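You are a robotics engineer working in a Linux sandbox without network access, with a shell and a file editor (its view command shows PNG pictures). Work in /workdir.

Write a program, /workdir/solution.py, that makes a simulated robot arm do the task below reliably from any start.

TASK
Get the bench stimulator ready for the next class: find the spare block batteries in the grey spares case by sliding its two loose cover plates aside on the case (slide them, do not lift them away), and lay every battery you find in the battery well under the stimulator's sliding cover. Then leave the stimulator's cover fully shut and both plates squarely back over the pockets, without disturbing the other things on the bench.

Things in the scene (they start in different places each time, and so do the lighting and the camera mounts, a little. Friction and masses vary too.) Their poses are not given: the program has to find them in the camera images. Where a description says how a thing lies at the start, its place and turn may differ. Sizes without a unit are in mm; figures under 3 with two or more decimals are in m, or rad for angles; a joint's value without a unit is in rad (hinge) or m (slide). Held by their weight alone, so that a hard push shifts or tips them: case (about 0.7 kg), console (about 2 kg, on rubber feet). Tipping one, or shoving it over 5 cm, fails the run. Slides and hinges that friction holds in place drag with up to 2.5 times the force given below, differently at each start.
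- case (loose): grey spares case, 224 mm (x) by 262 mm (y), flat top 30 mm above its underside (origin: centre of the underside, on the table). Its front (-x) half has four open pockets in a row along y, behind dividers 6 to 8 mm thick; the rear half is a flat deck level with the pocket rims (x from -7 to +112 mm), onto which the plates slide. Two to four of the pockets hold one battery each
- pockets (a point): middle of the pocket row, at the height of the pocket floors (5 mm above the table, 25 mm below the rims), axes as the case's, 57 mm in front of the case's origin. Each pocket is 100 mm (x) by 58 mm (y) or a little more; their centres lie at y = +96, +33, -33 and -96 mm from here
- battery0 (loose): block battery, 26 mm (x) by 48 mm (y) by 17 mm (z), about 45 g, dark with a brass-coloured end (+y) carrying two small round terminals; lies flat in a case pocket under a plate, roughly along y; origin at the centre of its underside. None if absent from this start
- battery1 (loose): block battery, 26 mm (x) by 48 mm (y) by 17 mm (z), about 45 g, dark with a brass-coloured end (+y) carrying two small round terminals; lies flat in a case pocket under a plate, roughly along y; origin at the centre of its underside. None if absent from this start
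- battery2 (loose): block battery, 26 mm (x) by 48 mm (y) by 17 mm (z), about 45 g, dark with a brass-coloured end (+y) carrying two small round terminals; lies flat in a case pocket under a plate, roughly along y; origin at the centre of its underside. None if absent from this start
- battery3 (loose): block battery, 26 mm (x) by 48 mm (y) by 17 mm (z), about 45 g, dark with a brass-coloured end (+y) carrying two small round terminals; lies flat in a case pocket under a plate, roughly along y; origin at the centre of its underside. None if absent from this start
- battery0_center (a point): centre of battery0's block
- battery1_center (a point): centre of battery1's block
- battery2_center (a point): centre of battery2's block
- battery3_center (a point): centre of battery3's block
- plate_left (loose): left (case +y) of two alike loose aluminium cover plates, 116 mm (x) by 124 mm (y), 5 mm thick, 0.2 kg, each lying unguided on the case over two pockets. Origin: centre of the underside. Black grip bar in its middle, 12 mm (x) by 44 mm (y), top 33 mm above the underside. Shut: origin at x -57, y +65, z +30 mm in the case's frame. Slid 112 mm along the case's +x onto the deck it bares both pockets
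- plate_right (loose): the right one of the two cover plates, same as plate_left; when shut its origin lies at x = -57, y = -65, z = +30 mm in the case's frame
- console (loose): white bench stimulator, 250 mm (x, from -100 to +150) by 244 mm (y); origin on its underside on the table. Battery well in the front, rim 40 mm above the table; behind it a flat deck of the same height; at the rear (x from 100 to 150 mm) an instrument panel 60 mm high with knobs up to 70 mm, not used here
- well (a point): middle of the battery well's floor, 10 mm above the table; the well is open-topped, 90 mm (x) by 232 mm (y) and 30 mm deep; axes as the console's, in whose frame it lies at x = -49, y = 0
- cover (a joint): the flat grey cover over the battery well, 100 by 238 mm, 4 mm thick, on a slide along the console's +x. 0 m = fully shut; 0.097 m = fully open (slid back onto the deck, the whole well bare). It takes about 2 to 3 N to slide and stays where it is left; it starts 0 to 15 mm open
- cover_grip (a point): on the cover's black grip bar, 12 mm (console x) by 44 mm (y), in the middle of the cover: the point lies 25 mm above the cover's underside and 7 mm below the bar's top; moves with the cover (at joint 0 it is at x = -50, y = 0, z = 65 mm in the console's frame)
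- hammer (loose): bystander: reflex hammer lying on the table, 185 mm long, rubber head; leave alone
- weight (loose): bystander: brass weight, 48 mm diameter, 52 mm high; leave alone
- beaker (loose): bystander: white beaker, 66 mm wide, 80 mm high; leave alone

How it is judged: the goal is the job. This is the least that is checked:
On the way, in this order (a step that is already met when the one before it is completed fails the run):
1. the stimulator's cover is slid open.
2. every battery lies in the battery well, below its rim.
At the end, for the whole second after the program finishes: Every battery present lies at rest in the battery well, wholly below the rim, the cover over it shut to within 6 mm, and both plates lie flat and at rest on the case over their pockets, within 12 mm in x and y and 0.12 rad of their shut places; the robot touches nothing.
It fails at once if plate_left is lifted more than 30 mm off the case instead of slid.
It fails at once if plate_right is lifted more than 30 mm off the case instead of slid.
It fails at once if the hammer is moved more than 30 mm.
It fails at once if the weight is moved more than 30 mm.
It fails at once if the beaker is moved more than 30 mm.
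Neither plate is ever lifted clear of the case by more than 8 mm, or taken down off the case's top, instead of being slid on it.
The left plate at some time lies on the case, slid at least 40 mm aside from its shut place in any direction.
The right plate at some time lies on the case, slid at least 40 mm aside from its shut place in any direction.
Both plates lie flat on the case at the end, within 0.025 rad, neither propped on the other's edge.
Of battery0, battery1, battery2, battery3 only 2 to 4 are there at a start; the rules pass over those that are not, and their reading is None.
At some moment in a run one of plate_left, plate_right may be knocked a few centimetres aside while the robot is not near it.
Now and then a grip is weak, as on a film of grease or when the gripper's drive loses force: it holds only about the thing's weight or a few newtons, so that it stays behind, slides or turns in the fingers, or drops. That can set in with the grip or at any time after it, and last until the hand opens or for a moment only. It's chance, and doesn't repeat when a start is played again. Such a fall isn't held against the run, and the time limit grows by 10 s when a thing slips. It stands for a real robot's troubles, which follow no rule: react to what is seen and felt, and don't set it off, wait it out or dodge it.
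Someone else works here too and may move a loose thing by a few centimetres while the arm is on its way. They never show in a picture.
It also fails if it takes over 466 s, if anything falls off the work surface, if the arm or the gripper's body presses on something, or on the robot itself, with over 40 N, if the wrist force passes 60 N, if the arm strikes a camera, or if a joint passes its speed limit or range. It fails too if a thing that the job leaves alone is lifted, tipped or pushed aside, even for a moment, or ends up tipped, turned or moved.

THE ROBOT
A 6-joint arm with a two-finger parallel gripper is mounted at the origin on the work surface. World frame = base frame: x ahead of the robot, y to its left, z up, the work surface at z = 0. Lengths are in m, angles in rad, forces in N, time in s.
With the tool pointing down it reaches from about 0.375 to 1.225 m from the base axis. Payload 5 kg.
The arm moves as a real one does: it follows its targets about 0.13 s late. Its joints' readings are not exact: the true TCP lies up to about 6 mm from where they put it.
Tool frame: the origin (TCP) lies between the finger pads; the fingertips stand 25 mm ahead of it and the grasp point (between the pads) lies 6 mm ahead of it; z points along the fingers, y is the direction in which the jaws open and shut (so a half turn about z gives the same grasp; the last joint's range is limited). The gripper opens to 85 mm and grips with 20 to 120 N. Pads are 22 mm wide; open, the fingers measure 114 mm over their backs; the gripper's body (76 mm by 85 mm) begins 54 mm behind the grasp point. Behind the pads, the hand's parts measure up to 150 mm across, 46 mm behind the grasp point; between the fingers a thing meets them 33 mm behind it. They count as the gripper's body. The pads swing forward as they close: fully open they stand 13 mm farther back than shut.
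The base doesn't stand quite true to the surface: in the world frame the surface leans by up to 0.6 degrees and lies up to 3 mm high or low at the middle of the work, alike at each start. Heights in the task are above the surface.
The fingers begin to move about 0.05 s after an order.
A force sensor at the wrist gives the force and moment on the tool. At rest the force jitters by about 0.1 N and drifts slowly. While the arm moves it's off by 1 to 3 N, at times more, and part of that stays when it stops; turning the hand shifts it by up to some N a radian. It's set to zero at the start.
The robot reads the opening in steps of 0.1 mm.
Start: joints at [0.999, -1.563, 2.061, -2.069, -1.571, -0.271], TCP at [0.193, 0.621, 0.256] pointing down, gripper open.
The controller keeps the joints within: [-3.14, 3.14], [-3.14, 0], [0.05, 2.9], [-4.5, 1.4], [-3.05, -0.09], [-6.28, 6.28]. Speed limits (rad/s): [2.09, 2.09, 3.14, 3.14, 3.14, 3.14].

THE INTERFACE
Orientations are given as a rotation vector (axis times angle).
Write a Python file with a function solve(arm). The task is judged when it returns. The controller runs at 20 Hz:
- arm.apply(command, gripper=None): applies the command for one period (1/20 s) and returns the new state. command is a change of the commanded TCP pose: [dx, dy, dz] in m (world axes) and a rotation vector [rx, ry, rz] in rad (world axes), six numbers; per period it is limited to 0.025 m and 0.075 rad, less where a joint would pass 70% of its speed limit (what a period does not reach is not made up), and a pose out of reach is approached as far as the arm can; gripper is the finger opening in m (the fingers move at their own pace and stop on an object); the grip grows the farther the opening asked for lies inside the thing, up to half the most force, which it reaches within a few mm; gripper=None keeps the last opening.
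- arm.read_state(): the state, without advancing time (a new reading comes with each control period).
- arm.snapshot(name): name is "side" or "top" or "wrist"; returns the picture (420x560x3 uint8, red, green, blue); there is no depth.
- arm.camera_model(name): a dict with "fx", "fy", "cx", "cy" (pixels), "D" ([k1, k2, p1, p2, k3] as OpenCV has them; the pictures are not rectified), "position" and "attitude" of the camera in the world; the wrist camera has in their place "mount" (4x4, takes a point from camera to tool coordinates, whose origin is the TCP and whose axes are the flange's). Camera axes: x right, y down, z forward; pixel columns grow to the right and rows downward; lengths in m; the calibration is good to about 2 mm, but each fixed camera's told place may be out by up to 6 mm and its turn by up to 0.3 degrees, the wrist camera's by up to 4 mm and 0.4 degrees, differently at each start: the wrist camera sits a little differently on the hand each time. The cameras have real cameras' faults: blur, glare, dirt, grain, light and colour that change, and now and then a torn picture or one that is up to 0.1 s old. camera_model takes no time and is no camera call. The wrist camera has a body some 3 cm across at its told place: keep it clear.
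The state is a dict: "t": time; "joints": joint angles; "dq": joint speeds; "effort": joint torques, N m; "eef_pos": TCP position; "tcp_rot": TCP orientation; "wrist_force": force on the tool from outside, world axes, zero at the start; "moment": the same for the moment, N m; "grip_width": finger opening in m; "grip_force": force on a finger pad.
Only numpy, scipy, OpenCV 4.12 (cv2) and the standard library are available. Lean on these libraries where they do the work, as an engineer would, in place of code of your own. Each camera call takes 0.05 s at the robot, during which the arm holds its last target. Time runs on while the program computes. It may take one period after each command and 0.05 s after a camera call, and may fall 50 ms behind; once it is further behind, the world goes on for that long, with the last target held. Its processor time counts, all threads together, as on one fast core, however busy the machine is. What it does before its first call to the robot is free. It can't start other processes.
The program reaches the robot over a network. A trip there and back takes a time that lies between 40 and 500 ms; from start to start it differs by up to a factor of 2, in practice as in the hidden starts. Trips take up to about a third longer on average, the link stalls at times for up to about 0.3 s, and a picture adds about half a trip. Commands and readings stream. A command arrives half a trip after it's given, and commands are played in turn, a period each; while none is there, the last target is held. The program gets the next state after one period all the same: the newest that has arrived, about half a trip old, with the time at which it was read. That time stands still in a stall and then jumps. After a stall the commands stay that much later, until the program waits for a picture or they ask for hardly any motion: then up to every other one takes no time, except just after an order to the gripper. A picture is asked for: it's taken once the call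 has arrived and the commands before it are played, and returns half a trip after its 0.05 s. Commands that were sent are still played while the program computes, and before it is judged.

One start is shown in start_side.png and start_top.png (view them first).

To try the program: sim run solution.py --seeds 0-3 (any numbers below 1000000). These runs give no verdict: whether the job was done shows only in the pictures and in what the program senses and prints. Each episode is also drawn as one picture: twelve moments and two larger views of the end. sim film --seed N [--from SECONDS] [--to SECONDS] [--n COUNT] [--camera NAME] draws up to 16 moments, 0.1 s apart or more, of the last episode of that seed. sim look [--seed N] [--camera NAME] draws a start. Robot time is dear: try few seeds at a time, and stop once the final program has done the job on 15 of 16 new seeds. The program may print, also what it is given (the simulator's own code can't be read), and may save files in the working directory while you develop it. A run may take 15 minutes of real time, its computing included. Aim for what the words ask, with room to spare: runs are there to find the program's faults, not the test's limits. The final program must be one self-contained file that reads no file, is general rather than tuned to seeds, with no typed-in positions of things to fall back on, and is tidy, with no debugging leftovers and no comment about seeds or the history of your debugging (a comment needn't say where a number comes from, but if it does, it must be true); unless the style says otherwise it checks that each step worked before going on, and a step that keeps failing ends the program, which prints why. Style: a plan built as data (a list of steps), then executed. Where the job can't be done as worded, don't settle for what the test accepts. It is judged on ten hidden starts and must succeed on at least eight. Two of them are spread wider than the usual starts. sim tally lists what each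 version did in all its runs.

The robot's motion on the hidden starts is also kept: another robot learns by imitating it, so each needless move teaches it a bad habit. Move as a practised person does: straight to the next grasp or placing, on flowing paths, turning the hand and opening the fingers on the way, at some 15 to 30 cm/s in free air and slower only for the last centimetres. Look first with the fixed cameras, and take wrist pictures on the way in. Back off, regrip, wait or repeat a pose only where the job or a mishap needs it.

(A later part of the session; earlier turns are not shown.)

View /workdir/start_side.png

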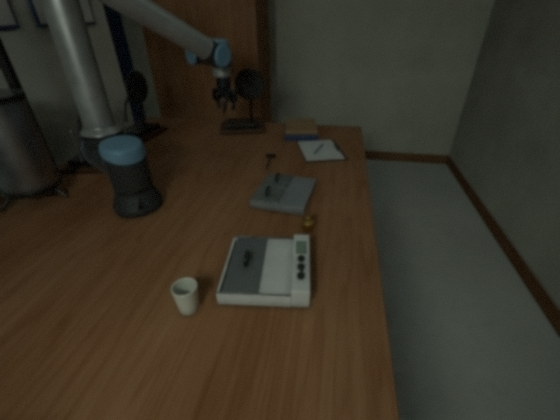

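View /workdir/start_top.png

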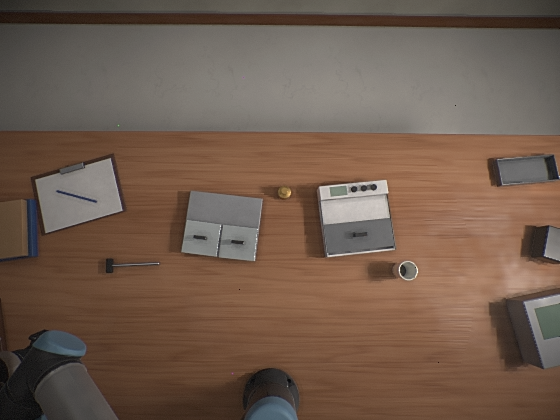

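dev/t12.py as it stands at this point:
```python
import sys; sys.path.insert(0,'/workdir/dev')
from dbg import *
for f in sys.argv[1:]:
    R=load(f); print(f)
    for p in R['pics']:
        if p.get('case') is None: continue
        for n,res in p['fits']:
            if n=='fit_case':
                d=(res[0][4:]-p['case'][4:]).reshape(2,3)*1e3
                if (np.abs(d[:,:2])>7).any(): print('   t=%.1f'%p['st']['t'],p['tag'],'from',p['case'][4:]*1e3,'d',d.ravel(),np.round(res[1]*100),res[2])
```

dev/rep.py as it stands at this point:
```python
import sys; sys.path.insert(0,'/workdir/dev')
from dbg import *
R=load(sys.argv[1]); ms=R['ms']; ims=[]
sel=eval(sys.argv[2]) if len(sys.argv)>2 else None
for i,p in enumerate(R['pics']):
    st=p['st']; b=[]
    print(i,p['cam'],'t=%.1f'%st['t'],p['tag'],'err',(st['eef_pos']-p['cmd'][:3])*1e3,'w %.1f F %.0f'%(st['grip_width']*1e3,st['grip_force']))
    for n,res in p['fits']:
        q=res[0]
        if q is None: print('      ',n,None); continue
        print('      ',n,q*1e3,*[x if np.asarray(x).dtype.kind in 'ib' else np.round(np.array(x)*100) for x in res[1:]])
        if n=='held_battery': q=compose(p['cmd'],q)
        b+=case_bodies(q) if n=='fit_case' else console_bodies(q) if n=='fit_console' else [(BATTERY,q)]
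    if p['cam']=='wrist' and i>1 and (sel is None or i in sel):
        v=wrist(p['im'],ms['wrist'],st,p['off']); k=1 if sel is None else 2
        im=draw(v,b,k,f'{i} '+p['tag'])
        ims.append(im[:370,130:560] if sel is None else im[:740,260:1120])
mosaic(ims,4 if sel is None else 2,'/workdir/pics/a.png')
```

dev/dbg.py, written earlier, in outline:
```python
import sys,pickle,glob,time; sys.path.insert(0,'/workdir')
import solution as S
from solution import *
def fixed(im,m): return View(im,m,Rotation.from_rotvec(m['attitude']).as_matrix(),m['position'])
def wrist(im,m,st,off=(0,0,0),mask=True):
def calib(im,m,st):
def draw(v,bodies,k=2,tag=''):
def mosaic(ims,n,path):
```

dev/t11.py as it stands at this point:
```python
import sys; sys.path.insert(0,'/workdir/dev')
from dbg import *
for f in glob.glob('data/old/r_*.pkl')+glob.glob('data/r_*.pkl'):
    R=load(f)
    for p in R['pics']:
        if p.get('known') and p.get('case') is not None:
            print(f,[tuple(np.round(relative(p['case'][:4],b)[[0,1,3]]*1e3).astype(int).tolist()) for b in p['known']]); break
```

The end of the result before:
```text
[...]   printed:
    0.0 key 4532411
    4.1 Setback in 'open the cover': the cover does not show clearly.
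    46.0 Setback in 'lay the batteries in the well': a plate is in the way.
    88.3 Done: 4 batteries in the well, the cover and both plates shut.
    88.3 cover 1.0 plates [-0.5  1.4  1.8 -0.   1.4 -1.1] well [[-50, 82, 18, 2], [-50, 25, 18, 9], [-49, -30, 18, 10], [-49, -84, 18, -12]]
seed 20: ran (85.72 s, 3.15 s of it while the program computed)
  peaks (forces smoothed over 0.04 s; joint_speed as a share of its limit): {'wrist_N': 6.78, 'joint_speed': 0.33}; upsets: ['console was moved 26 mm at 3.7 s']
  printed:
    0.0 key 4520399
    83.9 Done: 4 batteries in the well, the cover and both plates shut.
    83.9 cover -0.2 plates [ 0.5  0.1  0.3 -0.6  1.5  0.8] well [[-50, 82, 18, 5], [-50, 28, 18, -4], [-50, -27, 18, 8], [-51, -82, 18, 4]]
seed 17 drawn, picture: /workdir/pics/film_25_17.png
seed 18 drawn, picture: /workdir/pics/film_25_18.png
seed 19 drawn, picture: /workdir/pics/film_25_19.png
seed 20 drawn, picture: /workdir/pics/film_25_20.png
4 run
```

```bash
cd /workdir && python3 dev/t12.py data/r_4403216.pkl data/r_4532411.pkl; for k in 4576833 4532411 4403216 4520399; do python3 dev/rep.py $k | grep fit_console; echo; done; python3 - <<'E'
import sys; sys.path.insert(0,'/workdir/dev')
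from dbg import *
ims=[]
for key,sel in (('4576833',None),('4532411',(2,3))):
    R=load(key)
    if sel is None: sel=[i for i,p in enumerate(R['pics']) if p['tag']=='shut the cover'][:2]
    for k,i in enumerate(sel):
        p=R['pics'][i]; v=wrist(p['im'],R['ms']['wrist'],p['st'],p['off'])
        ims.append(draw(v,console_bodies(p['fits'][0][1][0]) if k else [],2,str(i))[:760,200:1100])
mosaic(ims,2,'pics/a.png')
E
```

View /workdir/pics/a.png

```text
data/r_4403216.pkl
   t=11.3 slide the left plate aside from [-57.  65.   0. -57. -65.   0.] d [-12.6  -6.9  41.2  -8.6  -3.7  29.4] [53. 92. 56.] [76 77  9]
   t=12.4 slide the left plate aside from [-57.  65.   0. -57. -65.   0.] d [-12.4  -9.3  47.7  -7.7  -5.1  24.5] [69. 92. 67.] [77 77  9]
data/r_4532411.pkl
   t=46.0 lay the batteries in the well from [ 44.9  63.9  -4.4  43.3 -66.1 -10.7] d [ -0.1  -0.3  -2.8 -28.7 -18.7   6.7] [ 86.  98. 100.] [179  88  27]
       fit_console [ 424.1 -286.8    3.6   29.3    5.3] [100.  87.] [83 62]
       fit_console [ 425.2 -285.7    2.9   31.6   95.5] [99. 56.] [103  57]
       fit_console [ 423.5 -285.6    4.1   24.9   95.6] [85. 54.] [80 37]
       fit_console [ 424.3 -286.4    3.3   31.5   95.9] [98. 59.] [86 69]
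       fit_console [ 425.7 -283.8    3.5   24.2   44.2] [100.  25.] [100  76]
       fit_console [ 425.  -283.8    3.2   24.8   44.2] [100.  18.] [99 76]
       fit_console [ 424.9 -283.9    3.2   25.2   44. ] [100.  21.] [99 76]
       fit_console [ 424.9 -283.9    3.1   25.1   44. ] [100.  22.] [99 76]

       fit_console [564.5 347.5   7.9   7.3  36.3] [92. 13.] [91 60]
       fit_console [564.7 348.    7.5   1.    0.3] [91. 94.] [76 66]
       fit_console [564.1 348.2   8.    8.4  97. ] [96. 91.] [103  57]
       fit_console [563.4 348.8   8.2   5.8  97.6] [86. 38.] [81 24]
       fit_console [563.8 348.4   8.2   6.8  97.4] [98. 67.] [94 63]
       fit_console [564.2 349.9   8.1   3.7  97.4] [100.  56.] [63 72]
       fit_console [564.6 349.3   7.7   2.   98. ] [100.  48.] [59 67]
       fit_console [564.1 350.1   7.8  -1.   97. ] [95. 87.] [100  71]
       fit_console [562.8 347.8   8.2   4.6   1. ] [95. 95.] [43 60]

       fit_console [621.7 280.3   7.   19.3  11.4] [98. 81.] [58 70]
       fit_console [621.3 281.3   7.9  20.8  97.1] [92. 57.] [104  58]
       fit_console [620.6 281.9   8.3  13.3  98.4] [76. 88.] [82 26]
       fit_console [620.9 281.6   8.2  18.4  97.7] [92. 79.] [89 63]
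       fit_console [621.1 282.1   8.   17.7  97.8] [100.  72.] [62 72]
       fit_console [621.5 282.    7.7  15.6  98. ] [100.  50.] [57 68]
       fit_console [621.  281.3   7.8  21.   97.7] [91. 59.] [127  71]
       fit_console [620.5 281.1   7.4  18.    1.2] [100.  80.] [41 60]

       fit_console [436.6 234.7   6.2 144.4   9.8] [100.  81.] [72 69]
       fit_console [436.9 234.8   6.2 147.4  95.5] [98. 95.] [103  57]
       fit_console [436.6 235.5   6.8 148.   95.9] [ 90. 100.] [80 24]
       fit_console [436.3 235.9   6.5 146.9  95.8] [100. 100.] [88 63]
       fit_console [436.2 235.7   6.4 144.2  95.7] [100.  97.] [61 72]
       fit_console [436.1 235.8   6.  143.9  95.7] [100.  96.] [57 67]
       fit_console [436.8 236.    6.7 143.2  95.4] [100.  92.] [99 71]
       fit_console [437.3 234.8   5.7 145.   -0.2] [100.  97.] [22 59]
```

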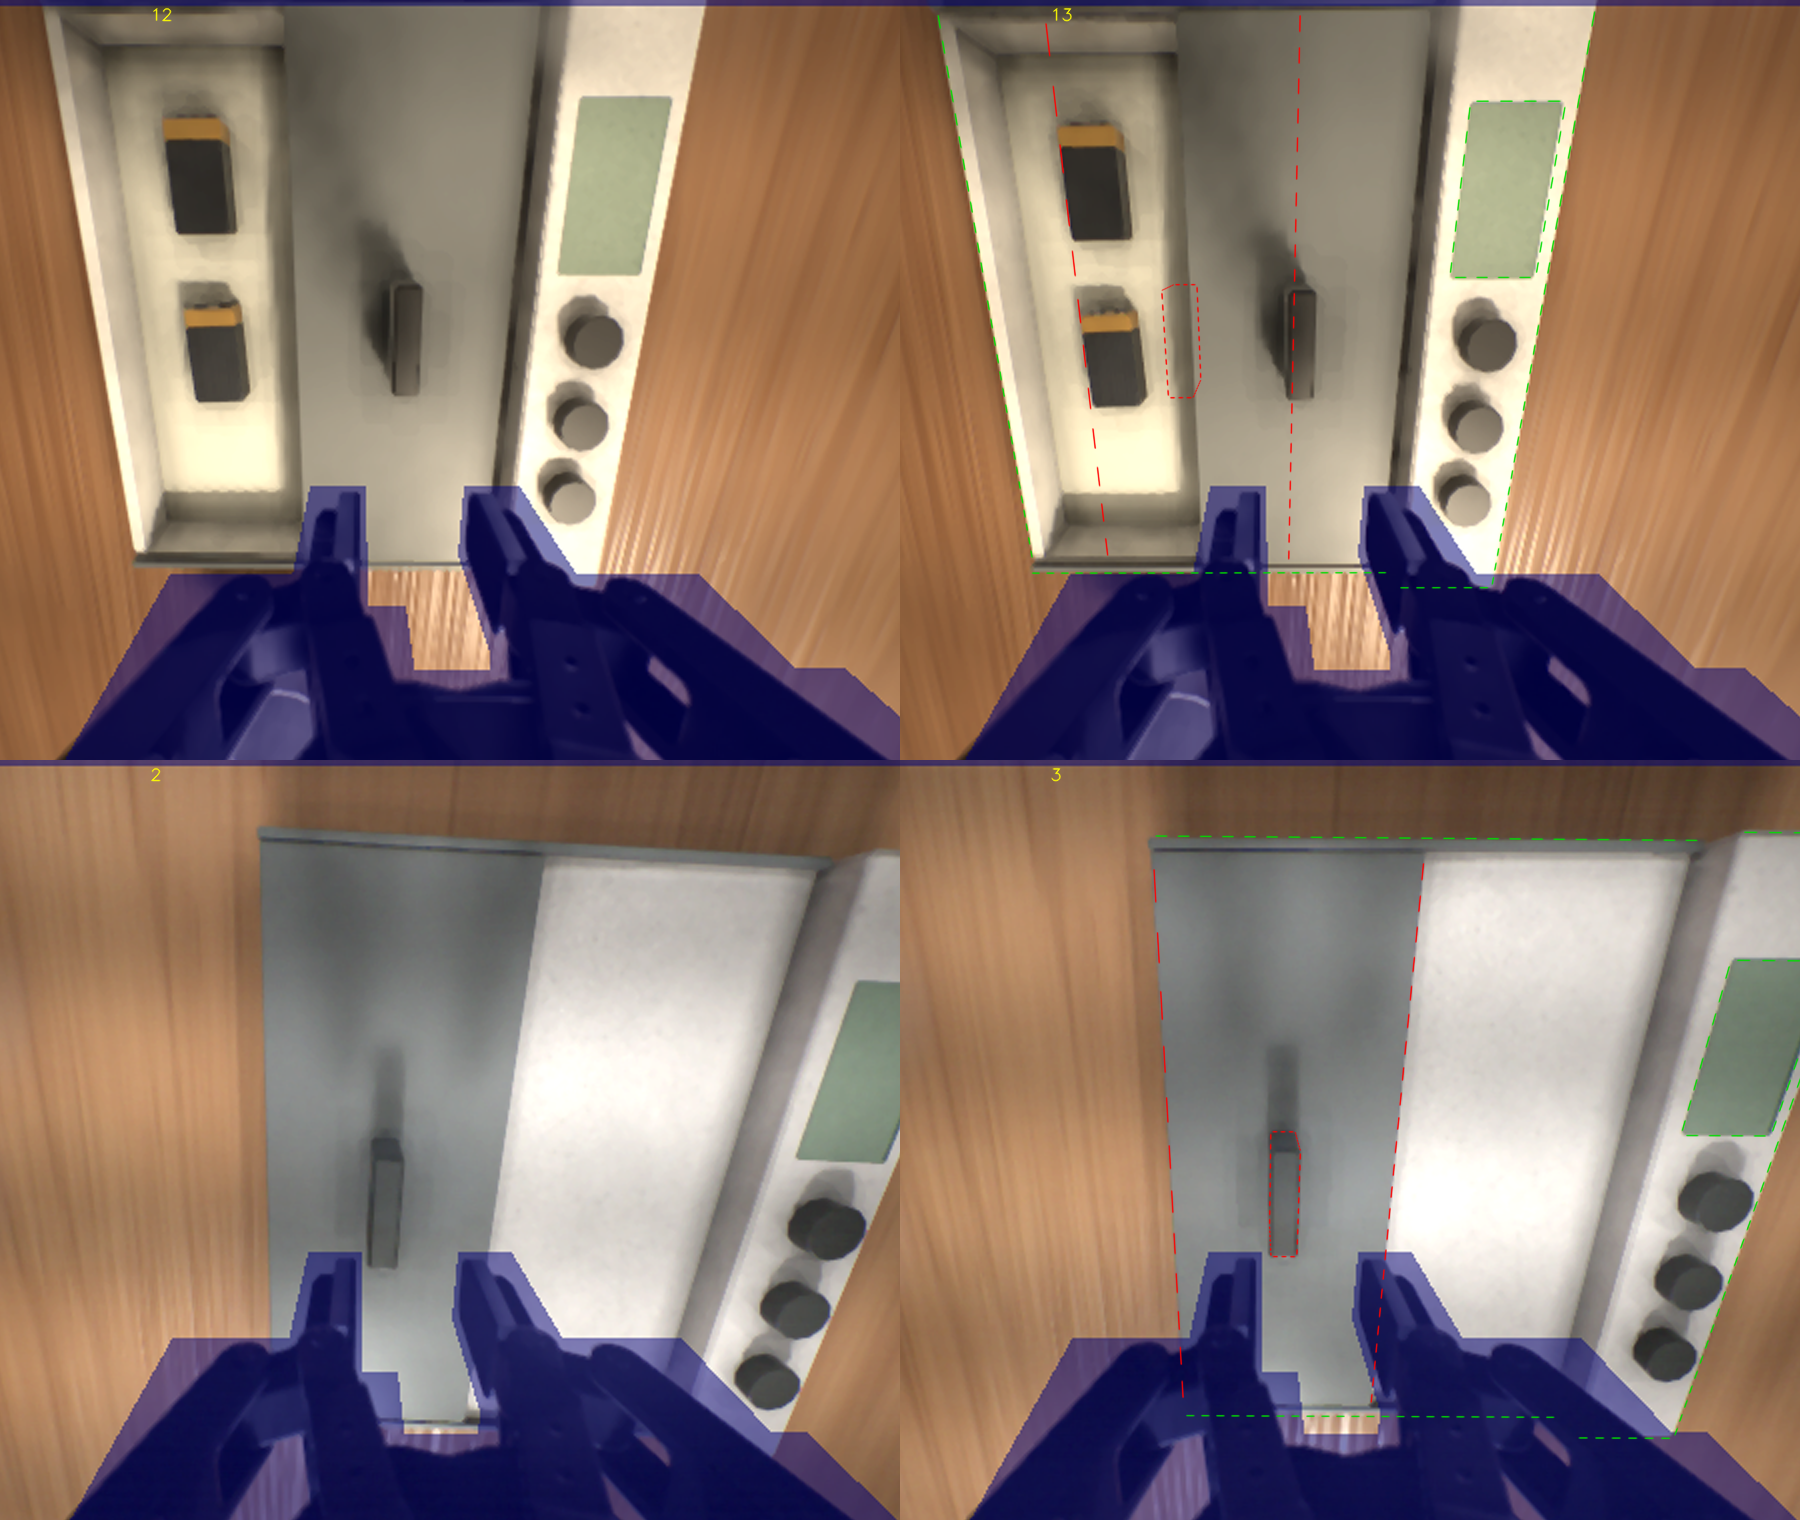

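```bash
cd /workdir && cat > dev/t17.py <<'E'
import sys; sys.path.insert(0,'/workdir/dev')
from dbg import *
cv2.setNumThreads(1)
files=[f for f in glob.glob('data/r_*.pkl')+glob.glob('data/old/r_*.pkl') if not any(k in f for k in ('4392581','4207229','4296242'))]
D=[]
for f in files:
    R=load(f)
    for i,p in enumerate(R['pics']):
        if p.get('console') is None or p['cam']!='wrist' or not any(n=='fit_console' for n,_ in p['fits']): continue
        v=wrist(p['im'],R['ms']['wrist'],p['st'],p['off'])
        if p['st']['grip_force']>1: continue
        q=search(v,console_bodies,p['console'].copy(),[0,1,3],.004 if p['cmd'][2]<.1 else .064,.02 if p['cmd'][2]<.1 else .28,slice(0,1),.005 if i==2 else 0)
        D.append((f[-11:-4],i,v,q))
k=int(sys.argv[1]); G=(0.85,0.5,0.3)
for name,(b,f_,bar,lb,lf,lbar) in [[('now',(DARK,DARK,DARK,10,20,4)),('glossy',(GLOSSY,GLOSSY,GLOSSY,10,20,4))],[('gb',(GLOSSY,DARK,DARK,10,20,4)),('gb f10',(GLOSSY,DARK,DARK,10,10,4))],[('gbf',(GLOSSY,GLOSSY,DARK,10,20,4)),('gb gbar',(GLOSSY,DARK,GLOSSY,10,12,4))],[('any b',(ANY,DARK,DARK,12,12,4)),('glossy 12',(GLOSSY,GLOSSY,GLOSSY,12,12,5))]][k]:
  S.COVER=Shape([COVER_SLAB,COVER_BAR],(outline(*COVER_SLAB[:4],4,b,'b'),lb),(outline(*COVER_SLAB[:4],4,f_,'f'),lf),(silhouette(COVER_BAR,bar),lbar))
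  for tol in (1.5,2.5):
    T=[];Fa=[];M=[];sl=[]
    for key,i,v,q in D:
        slides=np.arange(0,.098,.001); sc=scan(v,console_bodies(q)[1:],(slides-q[4])[:,None]*rotation(q[:4])[:,0],tol)
        near=np.abs(slides-q[4])<.0095 if q[4]<.02 else slides>.09
        if key=='4305771' and i==21: near=slides<.01
        r=[refine(v,console_bodies,np.append(q[:4],slides[m][sc[m].argmax()]),[.005,.005,.002,.03,.003]) for m in (near,~ndimage.binary_dilation(near,iterations=5))]
        T.append(r[0].share[1]); Fa.append(r[1].share[1]); M.append(sc[near].max()-sc[~ndimage.binary_dilation(near,iterations=5)].max()); sl.append(r[0].q[4]*1e3)
    print(name,tol,len(T),'true',np.sort(np.round(np.array(T)*100))[[0,1,2,3,5,10,25]],'false',np.sort(np.round(np.array(Fa)*100))[::-1][:4],'margin',np.sort(np.round(np.array(M)*100))[:5],'open',np.percentile([s for s in sl if s>50],[0,10,50,90,100]))
E
for k in 0 1 2 3; do OMP_NUM_THREADS=1 python3 dev/t17.py $k > /tmp/o$k & done; wait; cat /tmp/o[0-3]; python3 dev/rep.py 4403216 "[4,5,6,7]" | sed -n 6,16p
```

View /workdir/pics/a.png

```text
now 1.5 56 true [26. 38. 42. 44. 47. 57. 81.] false [42. 40. 39. 37.] margin [-5. -5. -5. -4. -3.] open [94.1 95.  96.4 97.1 97.7]
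now 2.5 56 true [26. 36. 38. 42. 47. 57. 81.] false [42. 39. 37. 36.] margin [-9. -8. -8. -7. -1.] open [91.2 94.4 96.4 97.1 97.7]
glossy 1.5 56 true [17. 38. 46. 61. 66. 69. 89.] false [47. 42. 40. 40.] margin [-5.  2.  3.  5.  7.] open [94.3 95.  96.4 97.1 97.6]
glossy 2.5 56 true [17. 38. 42. 61. 66. 69. 89.] false [47. 42. 42. 40.] margin [-5.  2.  2.  3.  6.] open [94.3 95.  96.4 97.2 97.6]
gb 1.5 56 true [26. 38. 46. 58. 63. 71. 82.] false [42. 40. 39. 37.] margin [-3. -1.  3.  8.  8.] open [94.3 95.  96.4 97.1 97.6]
gb 2.5 56 true [26. 38. 42. 58. 63. 71. 82.] false [42. 39. 37. 36.] margin [-2.  1.  2.  5.  6.] open [94.3 95.  96.4 97.2 97.6]
gb f10 1.5 56 true [24. 40. 57. 58. 62. 70. 79.] false [44. 41. 40. 39.] margin [-3. -2.  1.  4.  4.] open [94.2 95.  96.4 97.  97.5]
gb f10 2.5 56 true [24. 30. 40. 57. 61. 68. 79.] false [43. 42. 41. 40.] margin [-2. -1. -1.  1.  1.] open [94.2 95.  96.4 97.  97.5]
gbf 1.5 56 true [26. 45. 46. 59. 66. 75. 87.] false [42. 42. 41. 40.] margin [-8. -1.  3.  8. 10.] open [94.3 95.  96.4 97.1 97.6]
gbf 2.5 56 true [26. 42. 45. 59. 66. 75. 87.] false [42. 42. 40. 37.] margin [-7.  1.  2.  9.  9.] open [94.3 95.  96.4 97.2 97.6]
gb gbar 1.5 56 true [16. 36. 54. 59. 64. 71. 82.] false [54. 41. 38. 38.] margin [ 0. -0.  2.  7.  7.] open [94.2 95.  96.4 97.1 97.5]
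gb gbar 2.5 56 true [16. 36. 54. 59. 64. 71. 82.] false [54. 42. 41. 38.] margin [0. 1. 1. 4. 4.] open [94.2 95.  96.4 97.1 97.5]
any b 1.5 56 true [25. 33. 58. 61. 64. 70. 80.] false [44. 43. 40. 39.] margin [-5. -1.  2.  7.  7.] open [94.2 94.9 96.4 97.1 97.6]
any b 2.5 56 true [25. 28. 33. 58. 62. 70. 80.] false [44. 43. 40. 39.] margin [-5. -0.  1.  4.  4.] open [94.2 94.9 96.4 97.1 97.6]
glossy 12 1.5 56 true [17. 29. 55. 66. 68. 72. 90.] false [55. 48. 44. 42.] margin [-8.  0.  1.  5.  7.] open [94.2 95.  96.4 97.  97.5]
glossy 12 2.5 56 true [17. 29. 55. 66. 68. 72. 90.] false [48. 44. 44. 42.] margin [-8. -0.  0.  3.  3.] open [94.2 95.  96.3 97.  97.5]
       fit_console [621.3 281.3   7.9  20.8  97.1] [92. 57.] [104  58]
4 wrist t=11.3 slide the left plate aside err [ 0. -0. -0.] w 36.0 F 0
       fit_case [ 679.7 -111.     4.6 -109.6  -69.6   58.1   41.2  -65.6  -68.7   29.4] [53. 92. 56.] [76 77  9]
5 wrist t=12.4 slide the left plate aside err [ 0. -0. -0.] w 36.0 F 0
       fit_case [ 679.3 -108.8    5.  -117.1  -69.4   55.7   47.7  -64.7  -70.1   24.5] [69. 92. 67.] [77 77  9]
6 wrist t=17.5 slide the right plate aside err [0. 0. 0.] w 36.0 F 0
       fit_case [ 677.2 -108.1    6.2 -128.9   44.3   63.9   16.5  -53.2  -69.9   58. ] [90. 85. 72.] [129  47  79]
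       battery_at [628.1 -67.9  19.7  40.8   0.   -0. ] 43.0 91.0
7 wrist t=22.4 lay the batteries in the well err [ 0. -0.  0.] w 44.1 F 0
       fit_case [ 676.9 -107.3    6.5 -129.7   45.2   63.6    9.    43.   -65.9   -4.8] [92. 99. 89.] [208  74  83]
       battery_at [ 609.2 -195.4   20.  -155.5    0.    -0. ] 47.0 90.0
```

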